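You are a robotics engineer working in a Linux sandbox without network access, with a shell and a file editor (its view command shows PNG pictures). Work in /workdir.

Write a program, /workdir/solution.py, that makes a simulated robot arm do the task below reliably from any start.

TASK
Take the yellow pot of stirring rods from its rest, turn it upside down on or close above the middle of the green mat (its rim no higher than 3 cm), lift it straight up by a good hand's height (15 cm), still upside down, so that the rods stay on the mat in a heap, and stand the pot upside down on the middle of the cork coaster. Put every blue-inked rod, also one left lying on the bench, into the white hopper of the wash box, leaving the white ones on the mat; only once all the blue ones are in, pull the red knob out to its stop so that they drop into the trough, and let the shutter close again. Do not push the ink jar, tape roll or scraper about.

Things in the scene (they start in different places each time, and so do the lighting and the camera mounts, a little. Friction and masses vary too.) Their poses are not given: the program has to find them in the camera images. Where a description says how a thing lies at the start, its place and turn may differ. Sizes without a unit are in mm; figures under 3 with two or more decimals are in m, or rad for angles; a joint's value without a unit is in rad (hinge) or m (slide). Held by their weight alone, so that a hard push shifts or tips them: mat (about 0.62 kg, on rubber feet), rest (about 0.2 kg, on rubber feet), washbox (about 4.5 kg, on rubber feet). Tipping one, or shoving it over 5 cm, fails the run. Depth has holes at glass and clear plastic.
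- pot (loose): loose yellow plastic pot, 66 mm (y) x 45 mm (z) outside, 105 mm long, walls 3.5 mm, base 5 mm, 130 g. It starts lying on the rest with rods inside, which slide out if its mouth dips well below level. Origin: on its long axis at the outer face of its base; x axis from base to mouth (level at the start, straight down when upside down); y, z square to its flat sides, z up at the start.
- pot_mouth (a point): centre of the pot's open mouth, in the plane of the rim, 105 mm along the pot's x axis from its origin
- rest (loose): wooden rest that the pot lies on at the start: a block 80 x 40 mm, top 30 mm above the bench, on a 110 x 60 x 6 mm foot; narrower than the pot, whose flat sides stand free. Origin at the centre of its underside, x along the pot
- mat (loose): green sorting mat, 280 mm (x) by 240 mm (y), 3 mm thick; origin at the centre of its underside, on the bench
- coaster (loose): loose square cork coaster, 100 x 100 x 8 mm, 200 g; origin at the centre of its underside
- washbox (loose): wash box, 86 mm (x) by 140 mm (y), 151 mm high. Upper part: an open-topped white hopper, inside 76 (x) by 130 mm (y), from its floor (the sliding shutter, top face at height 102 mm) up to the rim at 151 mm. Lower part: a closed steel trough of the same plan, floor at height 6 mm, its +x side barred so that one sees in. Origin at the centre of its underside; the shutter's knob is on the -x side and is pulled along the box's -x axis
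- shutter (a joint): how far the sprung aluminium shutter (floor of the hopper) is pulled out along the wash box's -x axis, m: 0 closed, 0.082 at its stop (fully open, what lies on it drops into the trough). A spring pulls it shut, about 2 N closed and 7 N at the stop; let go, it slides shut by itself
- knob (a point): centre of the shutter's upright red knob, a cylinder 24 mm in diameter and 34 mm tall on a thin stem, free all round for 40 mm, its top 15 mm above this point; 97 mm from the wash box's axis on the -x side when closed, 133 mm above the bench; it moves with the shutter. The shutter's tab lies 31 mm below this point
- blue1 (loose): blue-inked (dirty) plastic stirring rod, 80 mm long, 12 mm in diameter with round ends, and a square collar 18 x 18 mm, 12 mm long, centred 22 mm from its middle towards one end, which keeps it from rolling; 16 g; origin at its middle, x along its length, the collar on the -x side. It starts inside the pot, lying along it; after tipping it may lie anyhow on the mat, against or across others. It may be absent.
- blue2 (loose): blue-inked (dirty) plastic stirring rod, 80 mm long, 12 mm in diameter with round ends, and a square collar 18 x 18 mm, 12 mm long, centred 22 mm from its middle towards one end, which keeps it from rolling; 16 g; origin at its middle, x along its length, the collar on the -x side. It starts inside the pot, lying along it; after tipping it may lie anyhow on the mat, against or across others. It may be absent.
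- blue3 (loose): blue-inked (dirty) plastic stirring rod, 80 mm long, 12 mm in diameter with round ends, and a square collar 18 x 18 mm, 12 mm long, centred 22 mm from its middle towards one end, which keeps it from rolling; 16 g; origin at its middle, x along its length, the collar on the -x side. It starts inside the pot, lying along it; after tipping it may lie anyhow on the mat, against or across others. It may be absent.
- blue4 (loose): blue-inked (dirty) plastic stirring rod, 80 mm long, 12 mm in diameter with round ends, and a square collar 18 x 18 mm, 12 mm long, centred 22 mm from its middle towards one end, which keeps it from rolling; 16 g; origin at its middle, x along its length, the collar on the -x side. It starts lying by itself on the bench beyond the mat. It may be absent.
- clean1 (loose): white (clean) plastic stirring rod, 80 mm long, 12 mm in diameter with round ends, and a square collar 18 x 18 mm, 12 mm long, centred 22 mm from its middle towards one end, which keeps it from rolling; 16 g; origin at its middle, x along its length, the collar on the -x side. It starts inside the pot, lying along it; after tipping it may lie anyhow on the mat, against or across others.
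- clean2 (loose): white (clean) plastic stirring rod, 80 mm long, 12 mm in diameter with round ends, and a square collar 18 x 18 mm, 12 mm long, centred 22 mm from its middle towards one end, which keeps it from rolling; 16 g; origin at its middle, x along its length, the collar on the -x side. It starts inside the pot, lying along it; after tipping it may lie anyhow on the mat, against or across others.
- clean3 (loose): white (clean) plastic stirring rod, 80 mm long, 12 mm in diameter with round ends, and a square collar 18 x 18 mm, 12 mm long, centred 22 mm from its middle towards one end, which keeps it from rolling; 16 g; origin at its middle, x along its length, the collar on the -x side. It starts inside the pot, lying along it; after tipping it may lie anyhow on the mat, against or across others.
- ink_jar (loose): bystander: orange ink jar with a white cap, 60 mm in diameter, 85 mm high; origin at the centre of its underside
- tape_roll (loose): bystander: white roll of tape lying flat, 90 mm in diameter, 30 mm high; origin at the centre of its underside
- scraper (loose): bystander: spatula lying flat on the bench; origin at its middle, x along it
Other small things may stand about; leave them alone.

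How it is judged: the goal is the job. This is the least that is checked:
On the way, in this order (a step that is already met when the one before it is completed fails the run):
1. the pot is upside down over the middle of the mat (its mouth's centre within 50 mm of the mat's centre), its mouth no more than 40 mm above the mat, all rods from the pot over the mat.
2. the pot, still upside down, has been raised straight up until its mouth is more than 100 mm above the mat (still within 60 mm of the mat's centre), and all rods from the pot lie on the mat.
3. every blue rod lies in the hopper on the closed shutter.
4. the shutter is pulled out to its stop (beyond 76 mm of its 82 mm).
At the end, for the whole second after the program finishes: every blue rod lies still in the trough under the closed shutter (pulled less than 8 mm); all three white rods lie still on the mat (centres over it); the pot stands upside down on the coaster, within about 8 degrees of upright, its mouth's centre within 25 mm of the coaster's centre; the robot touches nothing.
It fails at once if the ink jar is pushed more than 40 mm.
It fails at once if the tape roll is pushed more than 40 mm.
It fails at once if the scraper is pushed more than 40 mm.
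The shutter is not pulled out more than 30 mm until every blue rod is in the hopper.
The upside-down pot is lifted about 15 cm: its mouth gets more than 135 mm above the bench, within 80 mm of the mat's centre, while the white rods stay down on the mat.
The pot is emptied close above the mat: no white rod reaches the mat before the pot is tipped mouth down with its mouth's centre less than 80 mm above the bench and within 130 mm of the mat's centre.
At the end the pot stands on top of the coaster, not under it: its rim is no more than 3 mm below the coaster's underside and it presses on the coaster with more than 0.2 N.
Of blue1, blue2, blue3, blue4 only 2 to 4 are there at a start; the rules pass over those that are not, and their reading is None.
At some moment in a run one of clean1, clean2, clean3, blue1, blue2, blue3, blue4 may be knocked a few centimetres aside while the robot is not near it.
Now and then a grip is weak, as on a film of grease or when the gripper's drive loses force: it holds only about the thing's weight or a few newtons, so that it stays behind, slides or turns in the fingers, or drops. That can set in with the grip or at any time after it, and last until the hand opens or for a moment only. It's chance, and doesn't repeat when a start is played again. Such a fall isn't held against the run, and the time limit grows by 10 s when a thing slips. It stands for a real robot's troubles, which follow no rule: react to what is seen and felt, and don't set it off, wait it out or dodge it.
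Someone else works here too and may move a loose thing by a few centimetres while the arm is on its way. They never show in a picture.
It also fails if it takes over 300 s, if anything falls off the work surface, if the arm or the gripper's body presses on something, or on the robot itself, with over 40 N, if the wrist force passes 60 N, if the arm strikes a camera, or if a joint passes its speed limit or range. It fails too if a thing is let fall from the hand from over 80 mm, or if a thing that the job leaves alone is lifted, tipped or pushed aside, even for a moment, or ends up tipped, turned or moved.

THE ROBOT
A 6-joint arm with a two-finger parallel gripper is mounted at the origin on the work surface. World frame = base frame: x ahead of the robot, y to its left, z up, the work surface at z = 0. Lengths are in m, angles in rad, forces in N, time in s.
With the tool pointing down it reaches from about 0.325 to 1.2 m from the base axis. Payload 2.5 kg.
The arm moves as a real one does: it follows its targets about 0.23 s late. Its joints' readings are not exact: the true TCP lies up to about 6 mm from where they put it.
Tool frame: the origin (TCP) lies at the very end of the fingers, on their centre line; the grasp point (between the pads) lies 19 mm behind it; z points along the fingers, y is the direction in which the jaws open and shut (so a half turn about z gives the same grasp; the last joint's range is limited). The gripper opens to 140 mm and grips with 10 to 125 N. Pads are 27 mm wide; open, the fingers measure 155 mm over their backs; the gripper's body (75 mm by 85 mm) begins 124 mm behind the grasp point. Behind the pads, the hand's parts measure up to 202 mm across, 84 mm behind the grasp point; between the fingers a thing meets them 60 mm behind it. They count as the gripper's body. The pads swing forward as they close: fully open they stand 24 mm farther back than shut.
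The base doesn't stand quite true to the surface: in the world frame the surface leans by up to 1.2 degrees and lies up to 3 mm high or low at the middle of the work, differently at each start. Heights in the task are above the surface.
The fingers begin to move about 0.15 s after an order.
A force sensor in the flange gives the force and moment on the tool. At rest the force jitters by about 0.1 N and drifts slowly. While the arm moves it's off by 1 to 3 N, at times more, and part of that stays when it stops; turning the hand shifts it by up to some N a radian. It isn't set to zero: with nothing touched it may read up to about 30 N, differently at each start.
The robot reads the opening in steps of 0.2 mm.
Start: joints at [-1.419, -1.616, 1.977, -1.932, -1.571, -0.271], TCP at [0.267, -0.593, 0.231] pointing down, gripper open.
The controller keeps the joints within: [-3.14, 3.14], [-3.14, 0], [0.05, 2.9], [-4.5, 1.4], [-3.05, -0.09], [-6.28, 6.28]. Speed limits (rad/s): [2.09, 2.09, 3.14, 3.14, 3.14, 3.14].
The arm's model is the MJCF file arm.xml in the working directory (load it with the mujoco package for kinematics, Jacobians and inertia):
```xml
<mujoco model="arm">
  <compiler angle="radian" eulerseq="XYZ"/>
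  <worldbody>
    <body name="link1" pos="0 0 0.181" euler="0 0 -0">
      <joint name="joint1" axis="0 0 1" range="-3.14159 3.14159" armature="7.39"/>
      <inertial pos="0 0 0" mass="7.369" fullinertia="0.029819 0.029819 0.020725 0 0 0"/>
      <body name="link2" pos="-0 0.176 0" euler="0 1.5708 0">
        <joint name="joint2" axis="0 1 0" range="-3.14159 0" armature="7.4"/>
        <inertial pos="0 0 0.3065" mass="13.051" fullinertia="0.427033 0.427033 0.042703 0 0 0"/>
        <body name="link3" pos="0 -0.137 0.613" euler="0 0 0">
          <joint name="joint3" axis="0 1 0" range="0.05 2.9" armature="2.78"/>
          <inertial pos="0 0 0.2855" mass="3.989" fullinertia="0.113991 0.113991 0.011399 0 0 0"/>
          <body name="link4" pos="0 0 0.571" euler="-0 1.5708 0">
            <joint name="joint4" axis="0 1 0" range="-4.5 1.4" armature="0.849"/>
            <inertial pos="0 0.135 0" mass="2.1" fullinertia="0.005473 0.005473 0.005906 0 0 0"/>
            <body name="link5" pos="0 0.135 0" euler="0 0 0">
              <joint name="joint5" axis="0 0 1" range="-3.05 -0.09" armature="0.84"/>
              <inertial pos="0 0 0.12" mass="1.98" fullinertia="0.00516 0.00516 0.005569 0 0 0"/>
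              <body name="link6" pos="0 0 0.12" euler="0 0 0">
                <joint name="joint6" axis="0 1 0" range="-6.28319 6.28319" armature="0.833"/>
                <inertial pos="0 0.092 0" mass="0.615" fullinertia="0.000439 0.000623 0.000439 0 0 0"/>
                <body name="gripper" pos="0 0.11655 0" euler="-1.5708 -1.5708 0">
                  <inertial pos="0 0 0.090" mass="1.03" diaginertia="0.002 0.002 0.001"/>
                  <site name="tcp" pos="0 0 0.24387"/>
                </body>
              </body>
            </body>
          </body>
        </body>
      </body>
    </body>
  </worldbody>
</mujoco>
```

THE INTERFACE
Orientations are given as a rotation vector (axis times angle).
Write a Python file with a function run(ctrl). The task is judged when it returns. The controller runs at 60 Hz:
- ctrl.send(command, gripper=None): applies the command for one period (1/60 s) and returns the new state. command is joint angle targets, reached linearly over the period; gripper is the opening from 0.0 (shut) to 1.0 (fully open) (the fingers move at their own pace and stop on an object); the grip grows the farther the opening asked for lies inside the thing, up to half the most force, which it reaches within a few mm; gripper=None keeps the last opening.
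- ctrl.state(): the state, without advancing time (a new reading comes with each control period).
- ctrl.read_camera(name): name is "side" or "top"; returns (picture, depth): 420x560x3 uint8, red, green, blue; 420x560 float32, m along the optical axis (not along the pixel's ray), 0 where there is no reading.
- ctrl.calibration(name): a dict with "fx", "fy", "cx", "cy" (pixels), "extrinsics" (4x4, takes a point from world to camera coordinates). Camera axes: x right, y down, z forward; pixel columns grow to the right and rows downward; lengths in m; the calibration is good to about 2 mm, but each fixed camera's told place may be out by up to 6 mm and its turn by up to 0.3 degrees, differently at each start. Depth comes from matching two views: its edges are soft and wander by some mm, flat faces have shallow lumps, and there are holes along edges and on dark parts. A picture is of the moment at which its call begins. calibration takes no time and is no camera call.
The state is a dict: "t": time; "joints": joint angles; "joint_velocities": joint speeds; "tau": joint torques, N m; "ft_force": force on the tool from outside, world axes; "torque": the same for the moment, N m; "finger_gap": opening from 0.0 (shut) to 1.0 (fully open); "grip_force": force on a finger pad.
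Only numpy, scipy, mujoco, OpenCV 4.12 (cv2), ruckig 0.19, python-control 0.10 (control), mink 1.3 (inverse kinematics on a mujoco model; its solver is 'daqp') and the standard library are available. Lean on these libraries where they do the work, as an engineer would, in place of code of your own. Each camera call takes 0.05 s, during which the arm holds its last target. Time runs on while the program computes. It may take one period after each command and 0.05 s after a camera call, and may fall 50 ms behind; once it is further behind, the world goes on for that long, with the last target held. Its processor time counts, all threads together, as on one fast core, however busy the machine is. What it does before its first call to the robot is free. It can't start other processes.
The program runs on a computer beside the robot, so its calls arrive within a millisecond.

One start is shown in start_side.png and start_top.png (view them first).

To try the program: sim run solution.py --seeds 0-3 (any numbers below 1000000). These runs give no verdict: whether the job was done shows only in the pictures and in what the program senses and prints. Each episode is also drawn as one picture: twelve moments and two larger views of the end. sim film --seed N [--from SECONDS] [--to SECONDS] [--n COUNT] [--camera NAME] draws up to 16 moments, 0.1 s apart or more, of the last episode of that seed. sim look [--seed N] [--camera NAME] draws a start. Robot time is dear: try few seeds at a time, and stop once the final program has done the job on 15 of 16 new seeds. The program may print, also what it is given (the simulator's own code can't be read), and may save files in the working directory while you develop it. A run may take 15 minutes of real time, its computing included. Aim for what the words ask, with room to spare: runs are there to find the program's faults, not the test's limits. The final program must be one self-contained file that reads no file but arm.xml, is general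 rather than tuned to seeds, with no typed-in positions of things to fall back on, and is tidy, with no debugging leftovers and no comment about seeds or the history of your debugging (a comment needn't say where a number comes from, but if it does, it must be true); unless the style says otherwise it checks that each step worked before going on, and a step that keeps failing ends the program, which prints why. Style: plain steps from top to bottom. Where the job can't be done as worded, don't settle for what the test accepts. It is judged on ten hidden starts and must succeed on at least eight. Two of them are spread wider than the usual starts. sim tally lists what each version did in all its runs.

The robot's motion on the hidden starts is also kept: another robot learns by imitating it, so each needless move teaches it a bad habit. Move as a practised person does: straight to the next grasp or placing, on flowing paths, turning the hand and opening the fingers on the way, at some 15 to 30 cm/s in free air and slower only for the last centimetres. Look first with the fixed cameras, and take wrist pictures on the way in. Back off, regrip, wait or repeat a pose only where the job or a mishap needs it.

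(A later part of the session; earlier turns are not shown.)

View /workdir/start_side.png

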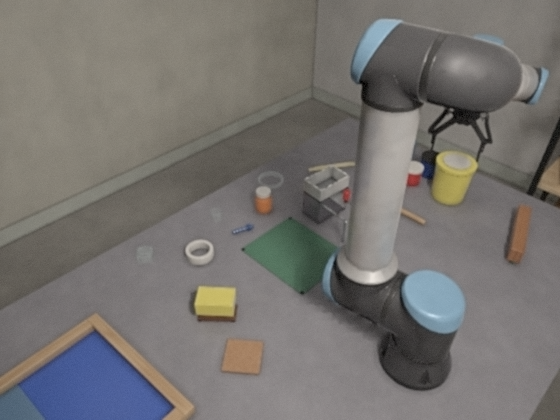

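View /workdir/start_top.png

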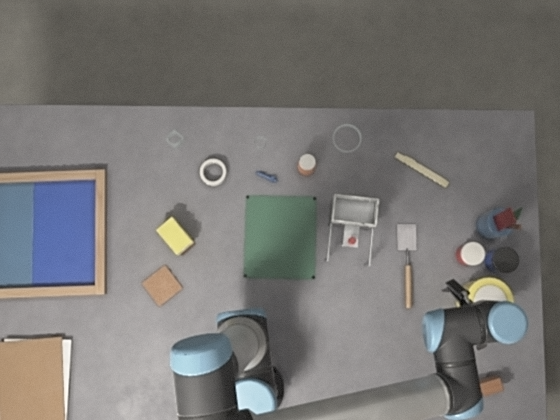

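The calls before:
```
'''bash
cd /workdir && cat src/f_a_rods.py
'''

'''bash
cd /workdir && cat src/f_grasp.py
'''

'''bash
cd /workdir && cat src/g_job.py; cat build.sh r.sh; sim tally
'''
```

```text


# ---------------------------------------------------------------- seeing the rods

# A rod's pose is (x, y, z, yaw, pitch) of its middle, heading away from the collar. As an obstacle it is a row of balls.
Rod = collections.namedtuple("Rod", "colour pose")
WHITE, BLUE = 0, 1
BALLS_AT = np.linspace(-0.034, 0.034, 18)
BALL_RADII = np.where(np.abs(BALLS_AT - COLLAR_AT) < 0.005, 0.010, ROD_RADIUS)
ROD_BLUR = (0.6, 1.25)  # pixels: brightness is sharper than colour
ENOUGH = (5.0, 9.0)  # least improvement of the drawing that counts as a white or a blue rod in the heap
ENOUGH_ALONE = (45.0, 25.0)  # the same off the mat, where no other rod hides it
LIT_SIDE = 0.003  # lit from above, a rod looks this much higher than it lies
ORDER = (9.0, 4.0)  # how firmly rods on the mat are taken to lie side by side, at first and in the end
ROD_STEPS = np.array([0.001, 0.001, 0.001, 0.03, 0.03])


def count(rods, colour):
    return sum(rod.colour == colour for rod in rods)


def without(rods, rod):
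    return [other for other in rods if other is not rod]


def rod_axes(poses):
    yaw, pitch = poses[..., 3], poses[..., 4]
    return np.stack([np.cos(yaw) * np.cos(pitch), np.sin(yaw) * np.cos(pitch), np.sin(pitch)], axis=-1)


def rod_balls(poses):
    return poses[..., None, :3] + BALLS_AT[:, None] * rod_axes(poses)[..., None, :]


def within_mat(mat, points, margin=0.0):
    return (np.abs((points[..., :2] - mat[:2]) @ turn(mat[2])[:2, :2]) < MAT_SIZE[:2] / 2 - margin).all(-1)


def floor_under(mat, points):
    return MAT_SIZE[2] * within_mat(mat, points)


def spread_out(values, mask, default):
    """Smooth field through the values under a mask."""
    small = [cv2.GaussianBlur(cv2.resize(a.astype(np.float32), None, fx=0.25, fy=0.25, interpolation=cv2.INTER_AREA),
                              (0, 0), 2.2) for a in (values * mask, mask)]
    return cv2.resize((small[0] + 0.003 * default) / (small[1] + 0.003), values.shape[::-1])


class RodView:
    """A view unmixed into how much of each pixel is white rod and how much blue rod."""

    def __init__(self, scene, view):
        self.view, self.camera = view, view.camera
        r, g, b = cv2.split(view.rgb)
        mat, by_mat, area, others = (np.zeros(r.shape, np.uint8) for _ in range(4))
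        view.cover(mat, [slab(MAT_SIZE - [0.016, 0.016, 0])(scene.mat)])
        view.cover(by_mat, [slab(MAT_SIZE + [0.1, 0.1, 0])(scene.mat)])
        view.cover(area, [block((0.2, -0.56, 0), (0.92, 0.5, 0))])
        view.cover(others, scene.known_shapes(view))
        self.free = ((view.hidden | cv2.dilate(others, np.ones((3, 3)))) == 0) & (area > 0)

        plain_mat = cv2.erode((self.free & (mat > 0) & (green(r, g, b) > 1.2)).astype(np.uint8), np.ones((3, 3))) > 0
        mat_r, mat_g, mat_b = np.median(view.rgb[plain_mat], axis=0) if plain_mat.sum() > 50 else (0.6, 0.9, 0.75)
        blueness = b - g + (mat_g - mat_b) / (mat_g - mat_r) * (g - r)  # nil on the mat and on anything grey
        plain_bench = self.free & (mat == 0) & (np.abs(r - g) < 0.08) & (np.abs(blueness) < 0.04) & (r > 0.4)
        shade = np.where(mat, spread_out(g / mat_g, plain_mat, 1.0), spread_out(r, plain_bench, 1.0))
        blueness -= np.where(green(r, g, b) > 1, 0, spread_out(blueness, plain_bench, 0.0))
        ground = np.where(mat, mat_r + 0.07, 1.12)
        full_white = np.clip(np.partition((r / shade * self.free * mat).ravel(), -40)[-40], mat_r + 0.35, 1.4)
        whiteness = np.clip((r / shade - ground) / np.where(mat, full_white - ground, 0.28), 0, 1)
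        light = cv2.GaussianBlur(np.minimum(g / shade / np.where(mat, mat_g, 1), 0.8), (0, 0), 1.2)  # a heap shades itself
        blueness = cv2.GaussianBlur(blueness / shade, (0, 0), 0.6) / np.maximum(light, 0.4) * self.free
        full_blue = max(np.partition(blueness.ravel(), -25)[-25], 0.17)
        blueness = np.clip(blueness / full_blue, 0, 0.95)
        whiteness *= np.clip(2.5 - 3 * blueness, 0, 1) * np.maximum(mat, by_mat > scene.white_at_start[view.camera.name])
        self.maps = np.array([whiteness * self.free, blueness], np.float32)

    def draw(self, poses, pixels):
        """How much of each pixel is covered by a rod in each of these poses, and its distance from the camera there."""
        ends = rod_balls(poses)[:, [0, -1]] + LIT_SIDE * UP
        first, last = np.moveaxis(self.camera.project(ends).astype(np.float32), 1, 0)
        ranges = ((ends - self.camera.place) @ self.camera.axes[:, 2]).astype(np.float32)
        scale = (self.camera.focal[0] / ranges[:, :1, None]).astype(np.float32)
        length = np.linalg.norm(last - first, axis=1)[:, None, None] + 1e-6
        du, dv = (last - first).T[..., None, None] / length
        u, v = pixels[0] - first[:, :1, None], pixels[1] - first[:, 1:, None]
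        along, across = u * du + v * dv, np.abs(v * du - u * dv)
        nearest = np.clip(along, 0, length)
        shaft = np.hypot(along - nearest, across) - ROD_RADIUS * scale
        collar_half = 0.006 * scale * np.float32(1.0) + 0.2
        collar = np.maximum(np.abs(along - length * np.float32((COLLAR_AT + 0.034) / 0.068)) - collar_half, across - 0.0098 * scale)
        distance = ranges[:, :1, None] + (ranges[:, 1:, None] - ranges[:, :1, None]) * nearest / length
        return np.clip(0.5 - np.minimum(shaft, collar), 0, 1), distance

    def layers(self, rods, pixels):
        """Cover and distance of the nearest rod of each colour."""
        shape = (2, pixels[1].size, pixels[0].size)
        covers, distances = np.zeros(shape, np.float32), np.full(shape, 3.0, np.float32)
        if rods:
            for rod, cover, distance in zip(rods, *self.draw(np.array([rod.pose for rod in rods]), pixels)):
                covers[rod.colour] += cover
                distances[rod.colour] = np.where(cover > 0, np.minimum(distances[rod.colour], distance), distances[rod.colour])
        return covers, distances

    def comparer(self, rods, around, margin=7):
        """A function that gives the differences from the picture near `around` when one more rod joins `rods`."""
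        ends = self.camera.project(around)
        low = np.clip(ends.min(0) - margin, 0, (550, 410)).astype(int)
        high = np.clip(ends.max(0) + margin + 1, low + 5, (560, 420)).astype(int)
        pixels = np.arange(low[0], high[0], dtype=np.float32), np.arange(low[1], high[1], dtype=np.float32)[:, None]
        window = np.s_[low[1]:high[1], low[0]:high[0]]
        maps, free = self.maps[:, window[0], window[1]], self.free[window]
        covers, distances = self.layers(rods, pixels)
        veil = 1 - np.minimum(1.6 * maps[BLUE], 1) * all(rod.colour == WHITE for rod in rods)
        blurs = [[gaussian_filter1d(np.eye(n, dtype=np.float32), s, mode="nearest") for n in free.shape] for s in ROD_BLUR]

        def differences(colour, poses):
            cover, distance = [list(layer) for layer in (covers, distances)]
            own_cover, own_distance = self.draw(poses, pixels)
            cover[colour] = cover[colour] + own_cover
            distance[colour] = np.where(own_cover > 0, np.minimum(distance[colour], own_distance), distance[colour])
            white, blue = np.minimum(cover[WHITE], 1), np.minimum(cover[BLUE], 1)
            blue_in_front = np.clip(0.5 + (distance[WHITE] - distance[BLUE]) / 0.008, 0, 1)
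            seen = white * (1 - blue * blue_in_front) * (veil if colour == WHITE else 1), blue * (1 - white * (1 - blue_in_front))
            return np.stack([(rows.T @ image @ columns - target) * free
                             for image, target, (rows, columns) in zip(seen, maps, blurs)], axis=1)

        return differences


class RodFinder:
    """Finds the poses for which the rods, drawn into the views, look most like the pictures."""

    def __init__(self, scene, views):
        self.scene, self.between = scene, scene.arm.keep_moving
        self.grain, self.order = scene.grain, ORDER[1]
        self.views = []
        for view in views:
            self.views.append(RodView(scene, view))
            self.between()

    def lying(self, x, y, yaw, collar_up=0.0, tip_up=0.0):
        collar, tip = 0.010 + collar_up, ROD_RADIUS + tip_up
        z = floor_under(self.scene.mat, np.array([x, y])) + (collar + tip) / 2
        return np.array([x, y, z, yaw, np.arcsin((tip - collar) / 0.068)])

    def unlikeliness(self, others, place):
        """A function that tells how unlikely poses of a rod are: in the mat or the others, in mid air, or askew."""
        near = [rod_balls(o.pose)[::2] for o in others if np.linalg.norm(o.pose[:2] - place[:2]) < 0.09]
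        near = np.concatenate(near + [[3 * UP]])
        floor = floor_under(self.scene.mat, place)

        def terms(poses):
            balls = rod_balls(poses)
            above = balls[:, [3, -1], 2] - floor - [0.009, ROD_RADIUS]
            apart = np.sqrt(((balls[:, ::2, None] - near) ** 2).sum(3).min(2))
            askew = (poses[:, 3:4] - self.grain) * (floor > 0)
            return np.concatenate([np.minimum(above, 0) / 0.0007, np.maximum(above, 0) / 0.012,
                                   np.maximum(0.012 - apart, 0) / 0.003, self.order * np.sin(askew), 2.4 * np.sin(askew / 2)], axis=1)

        return terms

    def refine(self, colour, starts, others, tries=2):
        """Best pose of one rod among the others, from several starts, and by how much it improves the drawing."""
        starts = np.array(starts)
        comparers = [view.comparer(others, rod_balls(starts).reshape(-1, 3)) for view in self.views]
        unlikeliness = self.unlikeliness(others, starts[0])

        def errors(poses):
            self.between()
            pictures = [compare(colour, poses).reshape(len(poses), -1) for compare in comparers]
            return np.concatenate([*pictures, unlikeliness(poses)], axis=1)

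        def cost(poses):
            return (errors(poses) ** 2).sum(1)

        best = (np.inf, None)
        for pose in starts[np.argsort(cost(starts))[:tries]]:
            for _ in range(6):
                error = errors(pose + np.r_[[np.zeros(5)], np.diag(ROD_STEPS)])
                slopes = error[1:] - error[0]
                step = -np.linalg.solve(slopes @ slopes.T + 0.02 * np.eye(5), slopes @ error[0])
                trials = pose + np.outer([0, 0.6, 1.4], np.clip(step, -4, 4) * ROD_STEPS)
                costs = cost(trials)
                pose = trials[costs.argmin()]
                if costs[0] - costs.min() < 0.15:
                    break
            best = min(best, (costs.min(), pose), key=lambda b: b[0])
        absent = sum((compare(colour, starts[:1] + [0.4, 0, 0, 0, 0]) ** 2).sum() for compare in comparers)
        return best[1], absent - best[0]

    def stances(self, pose):
        """The ways in which a rod may lie along the same line: either way round, flat or propped on others."""
        return [self.lying(*pose[:2], pose[3] + flip, *ups) for flip in (0, np.pi)
                for ups in ((0, 0), (0.014, 0), (0, 0.013), (0.014, 0.012))]

    def swung(self, pose):
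        """The rod swung to either side about its collar or its tip."""
        return [np.r_[pose[:2] + pivot * (heading(pose[3]) - heading(pose[3] + swing))[:2], pose[2], pose[3] + swing, pose[4]]
                for pivot in (COLLAR_AT, 0.03) for swing in (-0.55, -0.28, 0.28, 0.55)]

    def candidates(self, view, colour, rods):
        """Lines in a view along which there is much of a colour that the rods do not explain."""
        missing = view.maps[colour].copy()
        bare = np.clip(1 - view.maps[1 - colour], 0, 1) * view.free
        for rod in rods:
            (u, v), (rows, columns) = view.camera.project(rod.pose[:3]).astype(int), missing.shape
            window = np.s_[max(v - 20, 0):min(v + 20, rows), max(u - 20, 0):min(u + 20, columns)]
            pixels = np.arange(columns, dtype=np.float32)[window[1]], np.arange(rows, dtype=np.float32)[window[0], None]
            if rod.colour == colour and missing[window].size:
                cover = cv2.GaussianBlur(view.draw(rod.pose[None], pixels)[0][0], (0, 0), ROD_BLUR[colour])
                missing[window] -= cover
                bare[window] *= 1 - cover
        votes = cv2.GaussianBlur(np.clip(missing, -0.2, 1) - 0.22 * bare, (0, 0), 0.8)
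        seeds = np.argwhere(cv2.dilate(votes, np.ones((9, 9)))[::2, ::2] > 0.15)[:, ::-1] * 2.0
        if not len(seeds):
            return []
        seeds = seeds[::1 + len(seeds) // 900]
        yaws = np.arange(0, np.pi, np.pi / 20)
        lines = np.einsum("ij,yj,s->ysi", view.camera.slope(np.r_[self.scene.mat[:2], 0.01]),
                          np.array([heading(yaw) for yaw in yaws]), np.linspace(-0.036, 0.036, 10))
        scores = cv2.remap(votes, (seeds[:, None] + lines.reshape(-1, 2)).astype(np.float32), None, cv2.INTER_LINEAR)
        on_mat = within_mat(self.scene.mat, view.camera.at_height(seeds, 0.01))
        askew = np.outer(on_mat, self.order * np.sin(yaws - self.grain))
        scores = scores.reshape(len(seeds), len(yaws), -1).mean(2) / (1 + 0.03 * askew ** 2)
        found = []
        self.between()
        for _ in range(2 if view is self.views[0] else 1):
            seed, turn_index = np.unravel_index(scores.argmax(), scores.shape)
            if scores[seed, turn_index] > 0.02:
                found.append(np.r_[view.camera.at_height(seeds[seed], 0.014), yaws[turn_index]])
            scores[np.linalg.norm(seeds - seeds[seed], axis=1) < 3.5] = -1
        return found

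    def enough(self, colour, pose):
        return (ENOUGH if within_mat(self.scene.mat, pose) else ENOUGH_ALONE)[colour]

    def add_rods(self, rods, colours=(WHITE, BLUE)):
        rods = list(rods)
        for colour in colours:
            while count(rods, colour) < (3 if colour == WHITE else 4 - self.scene.in_hopper):
                lines = [line for view in self.views for line in self.candidates(view, colour, rods)]
                fits = [self.refine(colour, self.stances(line), rods, 1) for line in lines]
                pose, gain = max(fits, key=lambda fit: fit[1], default=(None, 0))
                if gain <= 0 or gain < self.enough(colour, pose):
                    break
                rods.append(Rod(colour, pose))
        return rods

    def support(self, rod, others):
        """How well the pictures bear a rod out: 1 if they show it, -1 if they show it gone, 0 if they cannot tell."""
        poses = np.array([rod.pose + [0.4, 0, 0, 0, 0], rod.pose])
        absent, present = np.concatenate([view.comparer(others, rod_balls(rod.pose))(rod.colour, poses).reshape(2, -1)
                                          for view in self.views], axis=1)
        return (absent @ absent - present @ present) / (((present - absent) ** 2).sum() + 10)

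    def seen_from_top(self, rod):
        """The share of a rod that the robot does not hide from the top camera."""
        return self.views[0].view.shows(self.views[0].camera.project(rod_balls(rod.pose))).mean()

    def misfit(self, rods):
        """How badly a set of rods explains the pictures of the heap."""
        nowhere = np.array([[*(self.scene.mat[:2] + 0.5), 0, 0, 0]])
        around = slab(MAT_SIZE + [0.02, 0.02, 0])(self.scene.mat)
        self.between()
        misfit = sum((view.comparer(rods, around, 0)(BLUE, nowhere) ** 2).sum() for view in self.views)
        for rod in (rod for rod in rods if within_mat(self.scene.mat, rod.pose)):
            terms = self.unlikeliness(without(rods, rod), rod.pose)(rod.pose[None])
            misfit += (terms ** 2).sum() + (2 * ENOUGH[BLUE] if rod.colour == BLUE else 0)
        return misfit

    def adjust(self, rods, thorough):
        """Refine each rod in turn, and leave out those that the pictures do not bear out."""
        for rod in list(rods):
            others = without(rods, rod)
            starts = [rod.pose] + (self.stances(rod.pose) + self.swung(rod.pose) if thorough else [])
            pose, gain = self.refine(rod.colour, starts, others, 3 if thorough else 1)
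            if gain >= self.enough(rod.colour, pose):
                rods = others + [Rod(rod.colour, pose)]
            elif self.seen_from_top(rod) > 0.7 or self.support(rod, others) < -0.3:
                rods = others
        return rods

    def thin_out(self, rods):
        """Leave out the weakest blue rod if its neighbours, shifted a little, explain the pictures as well."""
        blues = [rod for rod in rods if rod.colour == BLUE]
        crowded = [rod for rod in blues if sum(np.linalg.norm(o.pose[:2] - rod.pose[:2]) < 0.035 for o in blues) > 1]
        if not crowded:
            return rods
        fewer = min((without(rods, rod) for rod in crowded), key=self.misfit)
        return min(rods, self.adjust(fewer, thorough=True), key=self.misfit)

    def find(self, known):
        """The rods on the mat and the bench: found afresh, or followed from where they were if that fits better."""
        followed = self.adjust(self.add_rods(self.adjust(known, thorough=False)), thorough=True) if known else []
        rods = self.add_rods([rod for rod in followed if rod.colour == WHITE or self.seen_from_top(rod) < 0.7], [WHITE])
        doubled = sum(np.exp(2j * rod.pose[3]) for rod in rods if rod.colour == WHITE) + 0.5 * np.exp(2j * self.grain)
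        self.grain = nearest_angle(np.angle(doubled) / 2, self.grain)
        self.order = ORDER[0]
        rods = self.adjust(self.add_rods(rods, [BLUE]), thorough=False)
        self.order = ORDER[1]
        rods = self.adjust(self.add_rods(self.adjust(rods, thorough=True)), thorough=True)
        return self.thin_out(min(followed, rods, key=self.misfit) if followed else rods)
```

```text


# ---------------------------------------------------------------- choosing a grasp on a rod

PAD_HALF, PAD_THICKNESS = 0.0135, 0.0075
LOWEST_TIP = 0.002

# The hand comes down at the first of `poses` and goes through the others, each with its opening.
# Then the fingers close on something about `width` wide.
Grasp = collections.namedtuple("Grasp", "merit rod poses openings width")


def lies_beside(rod, other):
    return np.linalg.norm(rod_balls(other.pose)[:, None] - rod_balls(rod.pose), axis=2).min() < 0.026


def lies_under(rod, other):
    offsets = rod_balls(other.pose)[:, None] - rod_balls(rod.pose)
    return ((np.hypot(offsets[..., 0], offsets[..., 1]) < 0.010) & (offsets[..., 2] > 0.005)).any()


class Surroundings:
    """The other rods as balls, measured along and across one rod, and the grasps with upright fingers that they allow."""

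    def __init__(self, scene, rod):
        self.rod = rod
        others = without(scene.rods, rod)
        balls = np.array([rod_balls(other.pose) for other in others]).reshape(-1, len(BALLS_AT), 3)
        self.along, self.across, self.height = np.moveaxis((balls - [*rod.pose[:2], 0]) @ turn(rod.pose[3]), 2, 0)
        self.lowest = floor_under(scene.mat, rod.pose) + LOWEST_TIP
        self.burden = 0.003 * sum(lies_under(rod, other) for other in others)

    def hand(self, along, tip, across=0.0):
        yaw = self.rod.pose[3]
        return np.r_[self.rod.pose[:2] + (turn(yaw) @ [along, across, 0])[:2], tip, yaw, 0]

    def axis_height(self, along):
        return self.rod.pose[2] + np.clip(along, -0.034, 0.034) * np.tan(self.rod.pose[4])

    def straight_down(self, along):
        """The fingers come down on either side of the rod, each as far out as gives it the most room."""
        height = self.axis_height(along)
        half = BALL_RADII.max() if abs(along - COLLAR_AT) < PAD_HALF + 0.009 else ROD_RADIUS
        on_collar = abs(along - COLLAR_AT) < PAD_HALF - 0.002  # its flat sides hold even if the fingers stop short
        deep_enough = height + 0.001 if on_collar else max(height - 0.003, self.lowest)
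        lengthwise = np.maximum(np.abs(self.along - along) - PAD_HALF, 0)
        below = np.maximum(deep_enough - self.height, 0)
        spares, rooms, places = np.arange(0.001, 0.0091, 0.001), [], []
        for side in (1, -1):
            sideways = np.maximum(side * self.across - (half + spares[:, None, None] + PAD_THICKNESS), -side * self.across)
            room = np.sqrt(lengthwise ** 2 + np.maximum(sideways, 0) ** 2 + below ** 2) - BALL_RADII
            room = np.minimum(room.min((1, 2), initial=1.0), spares)
            rooms.append(room.max())
            places.append(half + spares[room.argmax()])
        beneath = (lengthwise < 0.003) & (np.abs(self.across) < half + BALL_RADII)  # these must not be pinched too
        tip = height - 0.006 if height > self.lowest + 0.010 else self.lowest
        tip = np.clip((self.height + 2 * BALL_RADII - 0.010)[beneath].max(initial=0.0), tip, max(deep_enough, tip))
        merit = min(2 * min(rooms), *rooms, 0.006) - 0.03 * abs(along - 0.004) - 0.2 * max(abs(along) - 0.032, 0)
        pose = self.hand(along, tip, (places[0] - places[1]) / 2)
        return [Grasp(merit - self.burden, self.rod, [pose], [sum(places)], min(2 * half, COLLAR_WIDTH))]

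    def parting(self, end):
        """The shut fingers go in at one end (1 tip, -1 collar) between the neighbours, part them and take the rod."""
        width = 2 * ROD_RADIUS if end > 0 else COLLAR_WIDTH
        tip = max(self.axis_height(end) - 0.007, self.lowest)
        aside = np.where(self.height + BALL_RADII > tip + 0.002, np.abs(self.across) - BALL_RADII, 1.0)
        reach = end * self.along + BALL_RADII
        reaches = np.where(aside < width / 2 + 0.006 + PAD_THICKNESS, reach, 0).max(1, initial=0.0)
        front = (reaches[reaches > 0.022] - 0.010).min(initial=ROD_HALF + 0.002)  # of the shut fingers, once they are in
        in_the_way = np.maximum(PAD_THICKNESS + 0.001 - aside[(reach > front) & (self.along * end < 0.08)], 0).max(initial=0.0)
        pushed = max(ROD_HALF - front, 0)
        poses = [self.hand(end * (edge + PAD_HALF), tip) for edge in (ROD_HALF + 0.005, front, front, ROD_HALF - pushed - 0.023)]
        merit = 0.0012 - 0.06 * pushed - 0.001 * (end < 0) - 1.5 * in_the_way
        return [Grasp(merit - self.burden, self.rod, poses, [0.0, 0.0, width + 0.026, width + 0.011], width)]

    def by_the_ends(self):
        """The last resort for a rod that lies alone, but along a wall or too near the robot."""
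        if ((np.abs(self.along) < 0.067) & (np.abs(self.across) < 0.025)).any():
            return []
        pose = self.hand(0, self.lowest) + [0, 0, 0, np.pi / 2, 0]
        return [Grasp(-0.002, self.rod, [pose], [2 * ROD_HALF + 0.016], 2 * ROD_HALF)]

    def grasps(self):
        straight = [grasp for along in np.arange(-0.040, 0.0401, 0.004) for grasp in self.straight_down(along)]
        return straight + self.parting(1) + self.parting(-1) + self.by_the_ends()


def leaned(grasp, tilt, near_yaw):
    """The grasp as poses of the TCP, with the hand tilted and turned the nearer way round."""
    yaw = nearest_angle(grasp.poses[0][3], np.clip(near_yaw, -2.5, 2.5))
    shift = 0.0175 * np.sin(tilt) * heading(yaw) + PAD_HALF * np.sin(abs(tilt)) * UP  # keeps the pads' low corner on the rod
    return grasp._replace(poses=[along_fingers(np.r_[pose[:3] + shift, yaw, tilt], tip_setback(grasp.width))
                                 for pose in grasp.poses])


def choose_grasp(scene, rods, tried):
    """The best grasp that keeps the hand clear of other things; places in `tried` count less.

    It is on one of `rods` or, if they are badly hemmed in, on a neighbour that can be laid aside.
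    """
    arm, options = scene.arm, []
    for rod in scene.rods:
        wanted = any(rod is other for other in rods)
        if not wanted and not any(lies_beside(rod, other) for other in rods):
            continue
        obstacles = scene.obstacles(rod.pose, 0.25)
        for grasp in Surroundings(scene, rod).grasps():
            merit = grasp.merit - (0.0 if wanted else 0.009)
            merit -= 0.003 * sum(np.linalg.norm(grasp.poses[0][:2] - place) < 0.015 for place in tried)
            options += [(merit - 0.006 * abs(tilt), grasp, tilt, obstacles) for tilt in (0, 0.25, -0.25, 0.5, -0.5)]
        arm.keep_moving()
    best = (-np.inf, None)
    for merit, grasp, tilt, obstacles in sorted(options, key=lambda option: -option[0]):
        if merit <= best[0]:
            break
        arm.keep_moving()
        grasp = leaned(grasp, tilt, arm.aim[3])
        way = [raised(grasp.poses[0], by) for by in (0.08, 0.04, 0)] + grasp.poses[-1:]
        room = min(clearance(obstacles, hand_axes(pose), pose[:3], hand_boxes(max(grasp.openings))) for pose in way)
        merit -= 0.45 * max(0.015 - room, 0)
        if merit > best[0] and room > 0.002 and arm.joint_path(way[::3]):
            best = (merit, grasp)
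    if best[1] is None:
        raise Failure("a rod lies where the hand cannot get at it")
    log('grasp', (g := best[1]) and '', round(arm.state['t'], 1), f'merit {best[0]:.4f} col', g.rod.colour, g.poses[-1], 'along %.3f steps %d open %.3f' % ((g.poses[-1] - g.rod.pose)[:3] @ heading(g.rod.pose[3]), len(g.poses), g.openings[-1]))
    return best[1]
```

```text


# ---------------------------------------------------------------- sorting the rods

FEELING_SPEED = 0.012  # contact is stiff: at this speed it peaks at some 30 N before the arm can ease off
ABOVE_HOPPER = HOPPER_RIM + 0.035


def survey(scene, views):
    """Bring the rods' poses up to date; returns the finder, which can be asked more about these views."""
    scene.mat = scene.track(views[:1], scene.mat, green, MAT_SIZE)
    finder = RodFinder(scene, views)
    scene.rods = finder.find(scene.rods)
    log('rods', round(scene.arm.state['t'], 1), 'blue', count(scene.rods, BLUE), 'white', count(scene.rods, WHITE), 'misfit %.0f' % finder.misfit(scene.rods))
    return finder


def clear_survey(scene, also=np.zeros((0, 3))):
    """Look at the rods, and at some more points, with the arm out of the way."""
    around = [rod.pose[:3] + corners([0.09, 0.09, 0])[::2] for rod in scene.rods]
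    scene.step_aside(np.concatenate([np.r_[scene.mat[:2], 0] + corners([0.15, 0.15, 0])[::2], also, *around]))
    scene.arm.run()
    survey(scene, scene.look(2))


def free_height(scene, pose, opening):
    """How low the fingertips may go at speed."""
    height = floor_under(scene.mat, pose) + (0.006 if scene.height_felt else 0.009)
    for rod in scene.rods:
        local = (rod_balls(rod.pose) - [*pose[:2], 0]) @ turn(pose[3])
        across = np.abs(np.abs(local[:, 1]) - (opening + PAD_THICKNESS) / 2) - PAD_THICKNESS / 2
        under = np.maximum(np.abs(local[:, 0]) - PAD_HALF, across) < BALL_RADII + 0.004
        height = max(height, (local[:, 2] + BALL_RADII + 0.005)[under].max(initial=0.0))
    return height + PAD_HALF * np.sin(abs(pose[4]))


def come_down(scene, grasp):
    """Bring the fingertips down to the grasp's first pose, feeling their way among the rods."""
    arm, land = scene.arm, grasp.poses[0]
    free = max(free_height(scene, land, grasp.openings[0]), land[2])
    scene.travel(np.r_[land[:2], max(free + 0.012, 0.045), land[3:]])
    arm.run(1.0)
    arm.gap_order = grasp.openings[0]
    arm.run(0.05)
    views = scene.look()
    scene.calibrate(views)
    support = RodFinder(scene, views).support(grasp.rod, without(scene.rods, grasp.rod))
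    log('hover', round(arm.state['t'], 1), 'support', support, 'bias', arm.bias[:3], np.sqrt(np.diag(scene.doubt)))
    if support < -0.2:
        raise Slip("the rod is no longer where it was")
    arm.go(np.r_[land[:2], arm.aim[2], land[3:]])
    arm.go(np.r_[land[:2], free, land[3:]], 0.08, overlap=0.2)
    arm.run(0.12)

    floor = floor_under(scene.mat, land)
    probe = not scene.height_felt and land[2] < floor + LOWEST_TIP + 0.001 and land[4] == 0
    arm.go(raised(land, 0.003 * probe), FEELING_SPEED, overlap=0.12)
    if probe:  # the first time that the fingers go right down, they feel for the true height
        arm.go(raised(land, -0.007), 0.6 * FEELING_SPEED, overlap=0.06)
    height = land[2]
    if arm.feel_way():
        error = floor + 0.001 - (arm.pose[2] + tip_setback(arm.gap))
        log('touch', arm.pose[2] - land[2], 'error', error, probe)
        if probe and abs(error) < 0.006:
            scene.touched_down(error)
        if arm.pose[2] > land[2] + 0.009:
            raise Slip("the fingers met something above the rod")
        height = max(arm.aim[2] + max(tip_setback(arm.gap) - tip_setback(grasp.width), 0), height)
    if np.abs(np.r_[land[:2], height] - arm.aim[:3]).max() > 0.0005:
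        arm.go(np.r_[land[:2], height, land[3:]], 0.05)
        arm.run()


def take_rod(scene, grasp):
    """Close the fingers on a rod and begin to lift it; returns how far its middle lies ahead of the TCP."""
    arm = scene.arm
    come_down(scene, grasp)
    for pose, opening in zip(grasp.poses[1:], grasp.openings[1:]):
        arm.gap_order = opening
        if np.linalg.norm(pose[:2] - arm.aim[:2]) > 0.001:
            arm.go(np.r_[pose[:2], arm.aim[2:]], 0.06)
            arm.feel_way(6.0)
        else:
            arm.wait(0.3)
    # The pads give by some 2 mm. A collar is taken lightly, as a hard grip on its edge would squeeze it out.
    if not arm.grip(grasp.width - 0.0028) and grasp.width == COLLAR_WIDTH:
        arm.grip(2 * ROD_RADIUS - 0.0028)
    log('gripped', round(arm.state['t'], 1), arm.gap, arm.state['grip_force'])
    if not arm.gap_order + 0.0003 < arm.gap < grasp.width + 0.0065:
        raise Slip("the fingers did not close on one rod")
    arm.holding = True

    middle = (grasp.rod.pose[:3] - arm.aim[:3]) @ heading(arm.aim[3])
    if any(lies_under(grasp.rod, other) for other in without(scene.rods, grasp.rod)):
        arm.go(arm.aim + [0, 0, 0.05, 0, -0.6 * np.sign(middle)], 0.15)  # its free end dips, so what lies on it slides off
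        arm.run(0.1)
    else:
        arm.go(raised(arm.aim, 0.04), 0.15)
    return middle


def over_hopper(scene, grasp, middle, z):
    """The hand pose that has the held rod lying along the middle of the hopper."""
    yaw = nearest_angle(scene.washbox[2] + np.pi / 2 * (grasp.width < ROD_HALF), np.clip(scene.arm.aim[3], -2.5, 2.5))
    hang = (ROD_HALF + abs(middle)) * np.sin(abs(grasp.poses[0][4])) if grasp.width < ROD_HALF else 0.0
    return np.r_[scene.washbox[:2] - middle * heading(yaw)[:2], z + hang, yaw, 0]


def may_hold_white(finder, before, after, taken):
    """Whether the rods left behind suggest that a white rod came along with the one taken, or in its place."""
    if count(after, WHITE) == 3:
        return False
    suspects = [rod for rod in before if rod.colour == WHITE and lies_beside(rod, taken)]
    white_gone = any(finder.support(rod, after) < -0.2 for rod in suspects
                     if not any(o.colour == WHITE and np.linalg.norm((o.pose - rod.pose)[:2]) < 0.012 for o in after))
    return (white_gone and count(after, WHITE) < count(before, WHITE)
            or bool(suspects) and count(after, BLUE) >= count(before, BLUE))


def drop_in_hopper(scene, grasp, middle):
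    """Carry the held rod into the hopper and let go, unless it may be a white one; returns whether it was let go."""
    arm, before = scene.arm, scene.rods
    scene.travel(over_hopper(scene, grasp, middle, ABOVE_HOPPER))
    arm.run(0.05)
    views = scene.look(2)
    if scene.track_washbox(views):
        scene.travel(over_hopper(scene, grasp, middle, ABOVE_HOPPER))
        arm.run()
    arm.holding = False
    arm.go(over_hopper(scene, grasp, middle, HOPPER_FLOOR + 0.020 + 0.008 * scene.in_hopper), 0.15)
    scene.rods = without(before, grasp.rod)
    finder = survey(scene, views)
    if may_hold_white(finder, before, scene.rods, grasp.rod):
        return False
    arm.run()
    arm.gap_order = arm.gap + 0.012
    arm.wait(0.2)
    scene.in_hopper += 1
    arm.go(np.r_[arm.aim[:2], ABOVE_HOPPER, arm.aim[3:]])
    if any(rod.colour == BLUE and finder.seen_from_top(rod) < 0.35 for rod in scene.rods):
        clear_survey(scene)
    return True


def lay_on_mat(scene):
    """Put what is in the fingers down on a free part of the mat."""
    arm = scene.arm
    taken = np.concatenate([rod_balls(rod.pose) for rod in scene.rods] + [scene.obstacles(scene.mat, 0.3), [np.ones(3)]])
    spots = np.array(list(itertools.product(np.linspace(-0.07, 0.07, 5), np.linspace(-0.05, 0.05, 5))))
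    spots = scene.mat[:2] + spots @ turn(scene.mat[2])[:2, :2].T
    rooms = [(np.linalg.norm(taken[:, :2] - spot, axis=1) - 0.06 * (taken[:, 2] > 0.06)).min() for spot in spots]
    poses = [np.r_[spots[k], 0.05, nearest_angle(scene.grain, arm.aim[3]), 0] for k in np.argsort(rooms)[::-1]]
    scene.travel(next(pose for pose in poses if arm.joint_path([pose])))
    arm.run(0.1)
    arm.holding = False
    arm.go(raised(arm.aim, -0.035), 0.025, overlap=0.1)
    arm.feel_way()
    back_off_rods(scene)


def back_off_rods(scene):
    arm = scene.arm
    arm.grip(max(arm.gap_order, arm.gap + 0.006))
    arm.go(raised(arm.aim, max(0.07 - arm.aim[2], 0.0)), 0.15)


def look_for_lost_rod(scene, blues):
    """After a drop: look around the hand, and wider if fewer blue rods than before are seen."""
    place = scene.arm.pose[:3] * [1, 1, 0]
    for size in (0.16, 0.36):
        clear_survey(scene, place + corners([size, size, 0])[::2])
        if count(scene.rods, BLUE) >= blues:
            return


def first_survey(scene):
    """Make out the heap in the last pictures, while the hand comes upright and sets off."""
    arm, top = scene.arm, scene.views[0]
    goal = scene.rods[0].pose if scene.rods else scene.mat
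    heap = np.r_[scene.mat[:2], 0] + corners([0.12, 0.12, 0])
    if top.shows(top.camera.project(heap)).all():
        scene.travel(np.r_[0.6 * arm.aim[:2] + 0.4 * goal[:2], arm.aim[2], arm.aim[3], 0])
        survey(scene, scene.views)
    else:
        clear_survey(scene)


def sort_rods(scene):
    """Put every blue rod into the hopper, and any white one that has strayed back on the mat."""
    tried = []
    for _ in range(24):
        blues = [rod for rod in scene.rods if rod.colour == BLUE]
        strays = [rod for rod in scene.rods if not within_mat(scene.mat, rod.pose, 0.004)]
        if not blues and not strays:
            print(f"{scene.in_hopper} blue rods put into the hopper, {len(scene.rods)} white ones seen on the mat")
            return
        grasp = choose_grasp(scene, blues or strays, tried)
        tried.append(grasp.poses[0][:2])
        try:
            middle = take_rod(scene, grasp)
            if grasp.rod.colour == BLUE and drop_in_hopper(scene, grasp, middle):
                tried.clear()
            else:
                print("laying a white rod, or what may be one, on a free part of the mat")
                lay_on_mat(scene)
                clear_survey(scene)
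        except Slip as why:
            print(f"{why}; looking again")
            fell = scene.arm.pose[2] > 0.06
            back_off_rods(scene)
            if fell:
                look_for_lost_rod(scene, len(blues))
            else:
                clear_survey(scene)
    raise Failure("the rods could not be sorted")


# ---------------------------------------------------------------- the shutter

def at_knob(scene, pulled, z=0.121):
    """The hand pose that has the knob between the pads, one pad in front of it and one behind."""
    yaw = nearest_angle(scene.washbox[2] + np.pi / 2, np.clip(scene.arm.aim[3], -2.5, 2.5))
    return np.r_[scene.washbox[:2] + (KNOB_X - pulled) * heading(scene.washbox[2])[:2], z, yaw, 0]


def pull_shutter(scene):
    """Pull the knob out to its stop and let the spring bring it back; returns whether the stop was felt."""
    arm = scene.arm
    early = 0.002  # closing a little towards the pull draws the shutter out instead of shoving the box
    scene.travel(at_knob(scene, early, KNOB_TOP + 0.025), spare=0.025)
    arm.run(0.6)
    arm.gap_order = 0.058
    arm.run(0.05)
    views = scene.look()
    scene.calibrate(views)
    if scene.track_washbox(views):
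        scene.travel(at_knob(scene, early, KNOB_TOP + 0.025))
    arm.go(at_knob(scene, early), 0.08)
    arm.settle()
    arm.grip(2 * KNOB_RADIUS - 0.002)
    arm.holding, stopped = False, False
    log('knob', round(arm.state['t'], 1), arm.gap, arm.state['grip_force'], arm.force() - arm.axes.T @ arm.forces[0], arm.bias)
    if abs(arm.gap - 2 * KNOB_RADIUS) < 0.003 and arm.gap > arm.gap_order + 0.0002:
        arm.go(at_knob(scene, SHUTTER_TRAVEL - 0.013), 0.1)
        arm.run(0.1)
        arm.go(at_knob(scene, SHUTTER_TRAVEL + 0.014), 0.02, overlap=0.1)
        felt = arm.feel_way(6.0)
        pulled = (at_knob(scene, 0) - arm.pose)[:3] @ heading(scene.washbox[2])
        stopped = felt and pulled > SHUTTER_TRAVEL - 0.011
        log('pulled', felt, pulled, arm.gap, arm.state['grip_force'])
        arm.wait(0.2)
    arm.gap_order = 0.060
    arm.go(at_knob(scene, arm.gap_order / 2 - KNOB_RADIUS - 0.007), 0.12)
    arm.go(raised(arm.aim, 0.07), overlap=0.15)
    return stopped


def hopper_is_emptied(scene, top):
    """Whether the knob is seen back in its place with nothing blue left in the hopper."""
    inside = np.zeros_like(top.hidden)
    top.cover(inside, [scene.hopper_rim()])
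    ink = (blue(*cv2.split(top.rgb)) > 1.5)[(inside > 0) & (top.hidden == 0)].sum()
    box, _ = find_washbox([top], scene.washbox, 0.02, 0.1)
    pulled = KNOB_X - (find_knob(top) - box[:2]) @ heading(box[2])[:2]
    log('hopper', ink, pulled, box - scene.washbox)
    scene.washbox = box
    return ink < 15 and pulled < 0.008


def empty_hopper(scene):
    for _ in range(3):
        stopped = pull_shutter(scene)
        knob = at_knob(scene, 0, KNOB_TOP)[:3] + corners([0.04, 0.04, 0])
        scene.step_aside(np.concatenate([scene.hopper_rim(), knob]))
        scene.arm.run()
        if hopper_is_emptied(scene, scene.look(2)[0]) and stopped:
            return
        print("the hopper is not seen emptied or the stop was not felt; pulling again")
    raise Failure("the hopper could not be emptied")


# ---------------------------------------------------------------- the job

def check_end(scene):
    """Put right what others may have disturbed meanwhile, going by the last pictures."""
    survey(scene, scene.views)
    scene.coaster = scene.track(scene.views, scene.coaster, cork, COASTER_SIZE)
    if not pot_stands(scene, scene.views):
        print("the pot no longer stands on the coaster; taking it again")
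        find_pot(scene, full=False)
        stand_pot(scene)
    if count(scene.rods, BLUE):
        raise Failure("a blue rod lies outside the wash box")
    if not all(within_mat(scene.mat, rod.pose) for rod in scene.rods):
        sort_rods(scene)
    scene.arm.settle()


def run(ctrl):
    try:
        scene = Scene(ctrl)
        scene.rods = RodFinder(scene, scene.views).find([])
        empty_pot(scene)
        stand_pot(scene)
        first_survey(scene)
        sort_rods(scene)
        empty_hopper(scene)
        check_end(scene)
        print("done")
    except Failure as why:
        print(f"stopped: {why}")
cat src/[a-g]_*.py | grep -v '^ *log(\|^log = print' > solution.py; python -m pyflakes solution.py
sh mk.sh; python -m pyflakes exp.py; sim run exp.py --seeds $1 > last.txt 2>&1; cat last.txt >> all.txt; grep -v '^    hold\|^    pot \|^    tipping\|^    box \|^    stands \|^    stand ' last.txt | cut -c1-190
versions 1-2: 11 runs
version 3, exp.py: 4 runs, on seeds 0-3; peak wrist force 63 N, highest fall 60 mm, largest shift of a thing to be left alone 0 mm
version 4, exp.py: 3 runs, on seeds 1,3,6; peak wrist force 69 N, highest fall 0 mm, largest shift of a thing to be left alone 0 mm
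version 5, exp.py: 3 runs, on seeds 1,3,6; peak wrist force 28 N, highest fall 6 mm, largest shift of a thing to be left alone 0 mm
version 6, exp.py: 4 runs, on seeds 0-3; peak wrist force 23 N, highest fall 10 mm, largest shift of a thing to be left alone 0 mm
version 7, exp.py: 3 runs, on seeds 0,2-3; peak wrist force 6 N, highest fall 6 mm, largest shift of a thing to be left alone 0 mm
version 8, exp.py: 6 runs, on seeds 0,2,4-7; peak wrist force 60 N, highest fall 35 mm, largest shift of a thing to be left alone 0 mm
version 9, exp.py: 1 runs, on seeds 7; peak wrist force 60 N, highest fall 3 mm, largest shift of a thing to be left alone 0 mm
version 10, exp.py: 1 runs, on seeds 7; peak wrist force 34 N, highest fall 49 mm, largest shift of a thing to be left alone 0 mm
version 11, exp.py: 3 runs, on seeds 1-2,4; peak wrist force 37 N, highest fall 66 mm, largest shift of a thing to be left alone 255 mm
version 12, exp.py: 3 runs, on seeds 1,4-5; peak wrist force 32 N, highest fall 69 mm, largest shift of a thing to be left alone 0 mm
version 13, exp.py: 4 runs, on seeds 8-11; peak wrist force 21 N, highest fall 59 mm, largest shift of a thing to be left alone 0 mm
version 14, exp.py: 4 runs, on seeds 8,12-14; peak wrist force 24 N, highest fall 52 mm, largest shift of a thing to be left alone 0 mm
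The program as it stands hasn't run.
```

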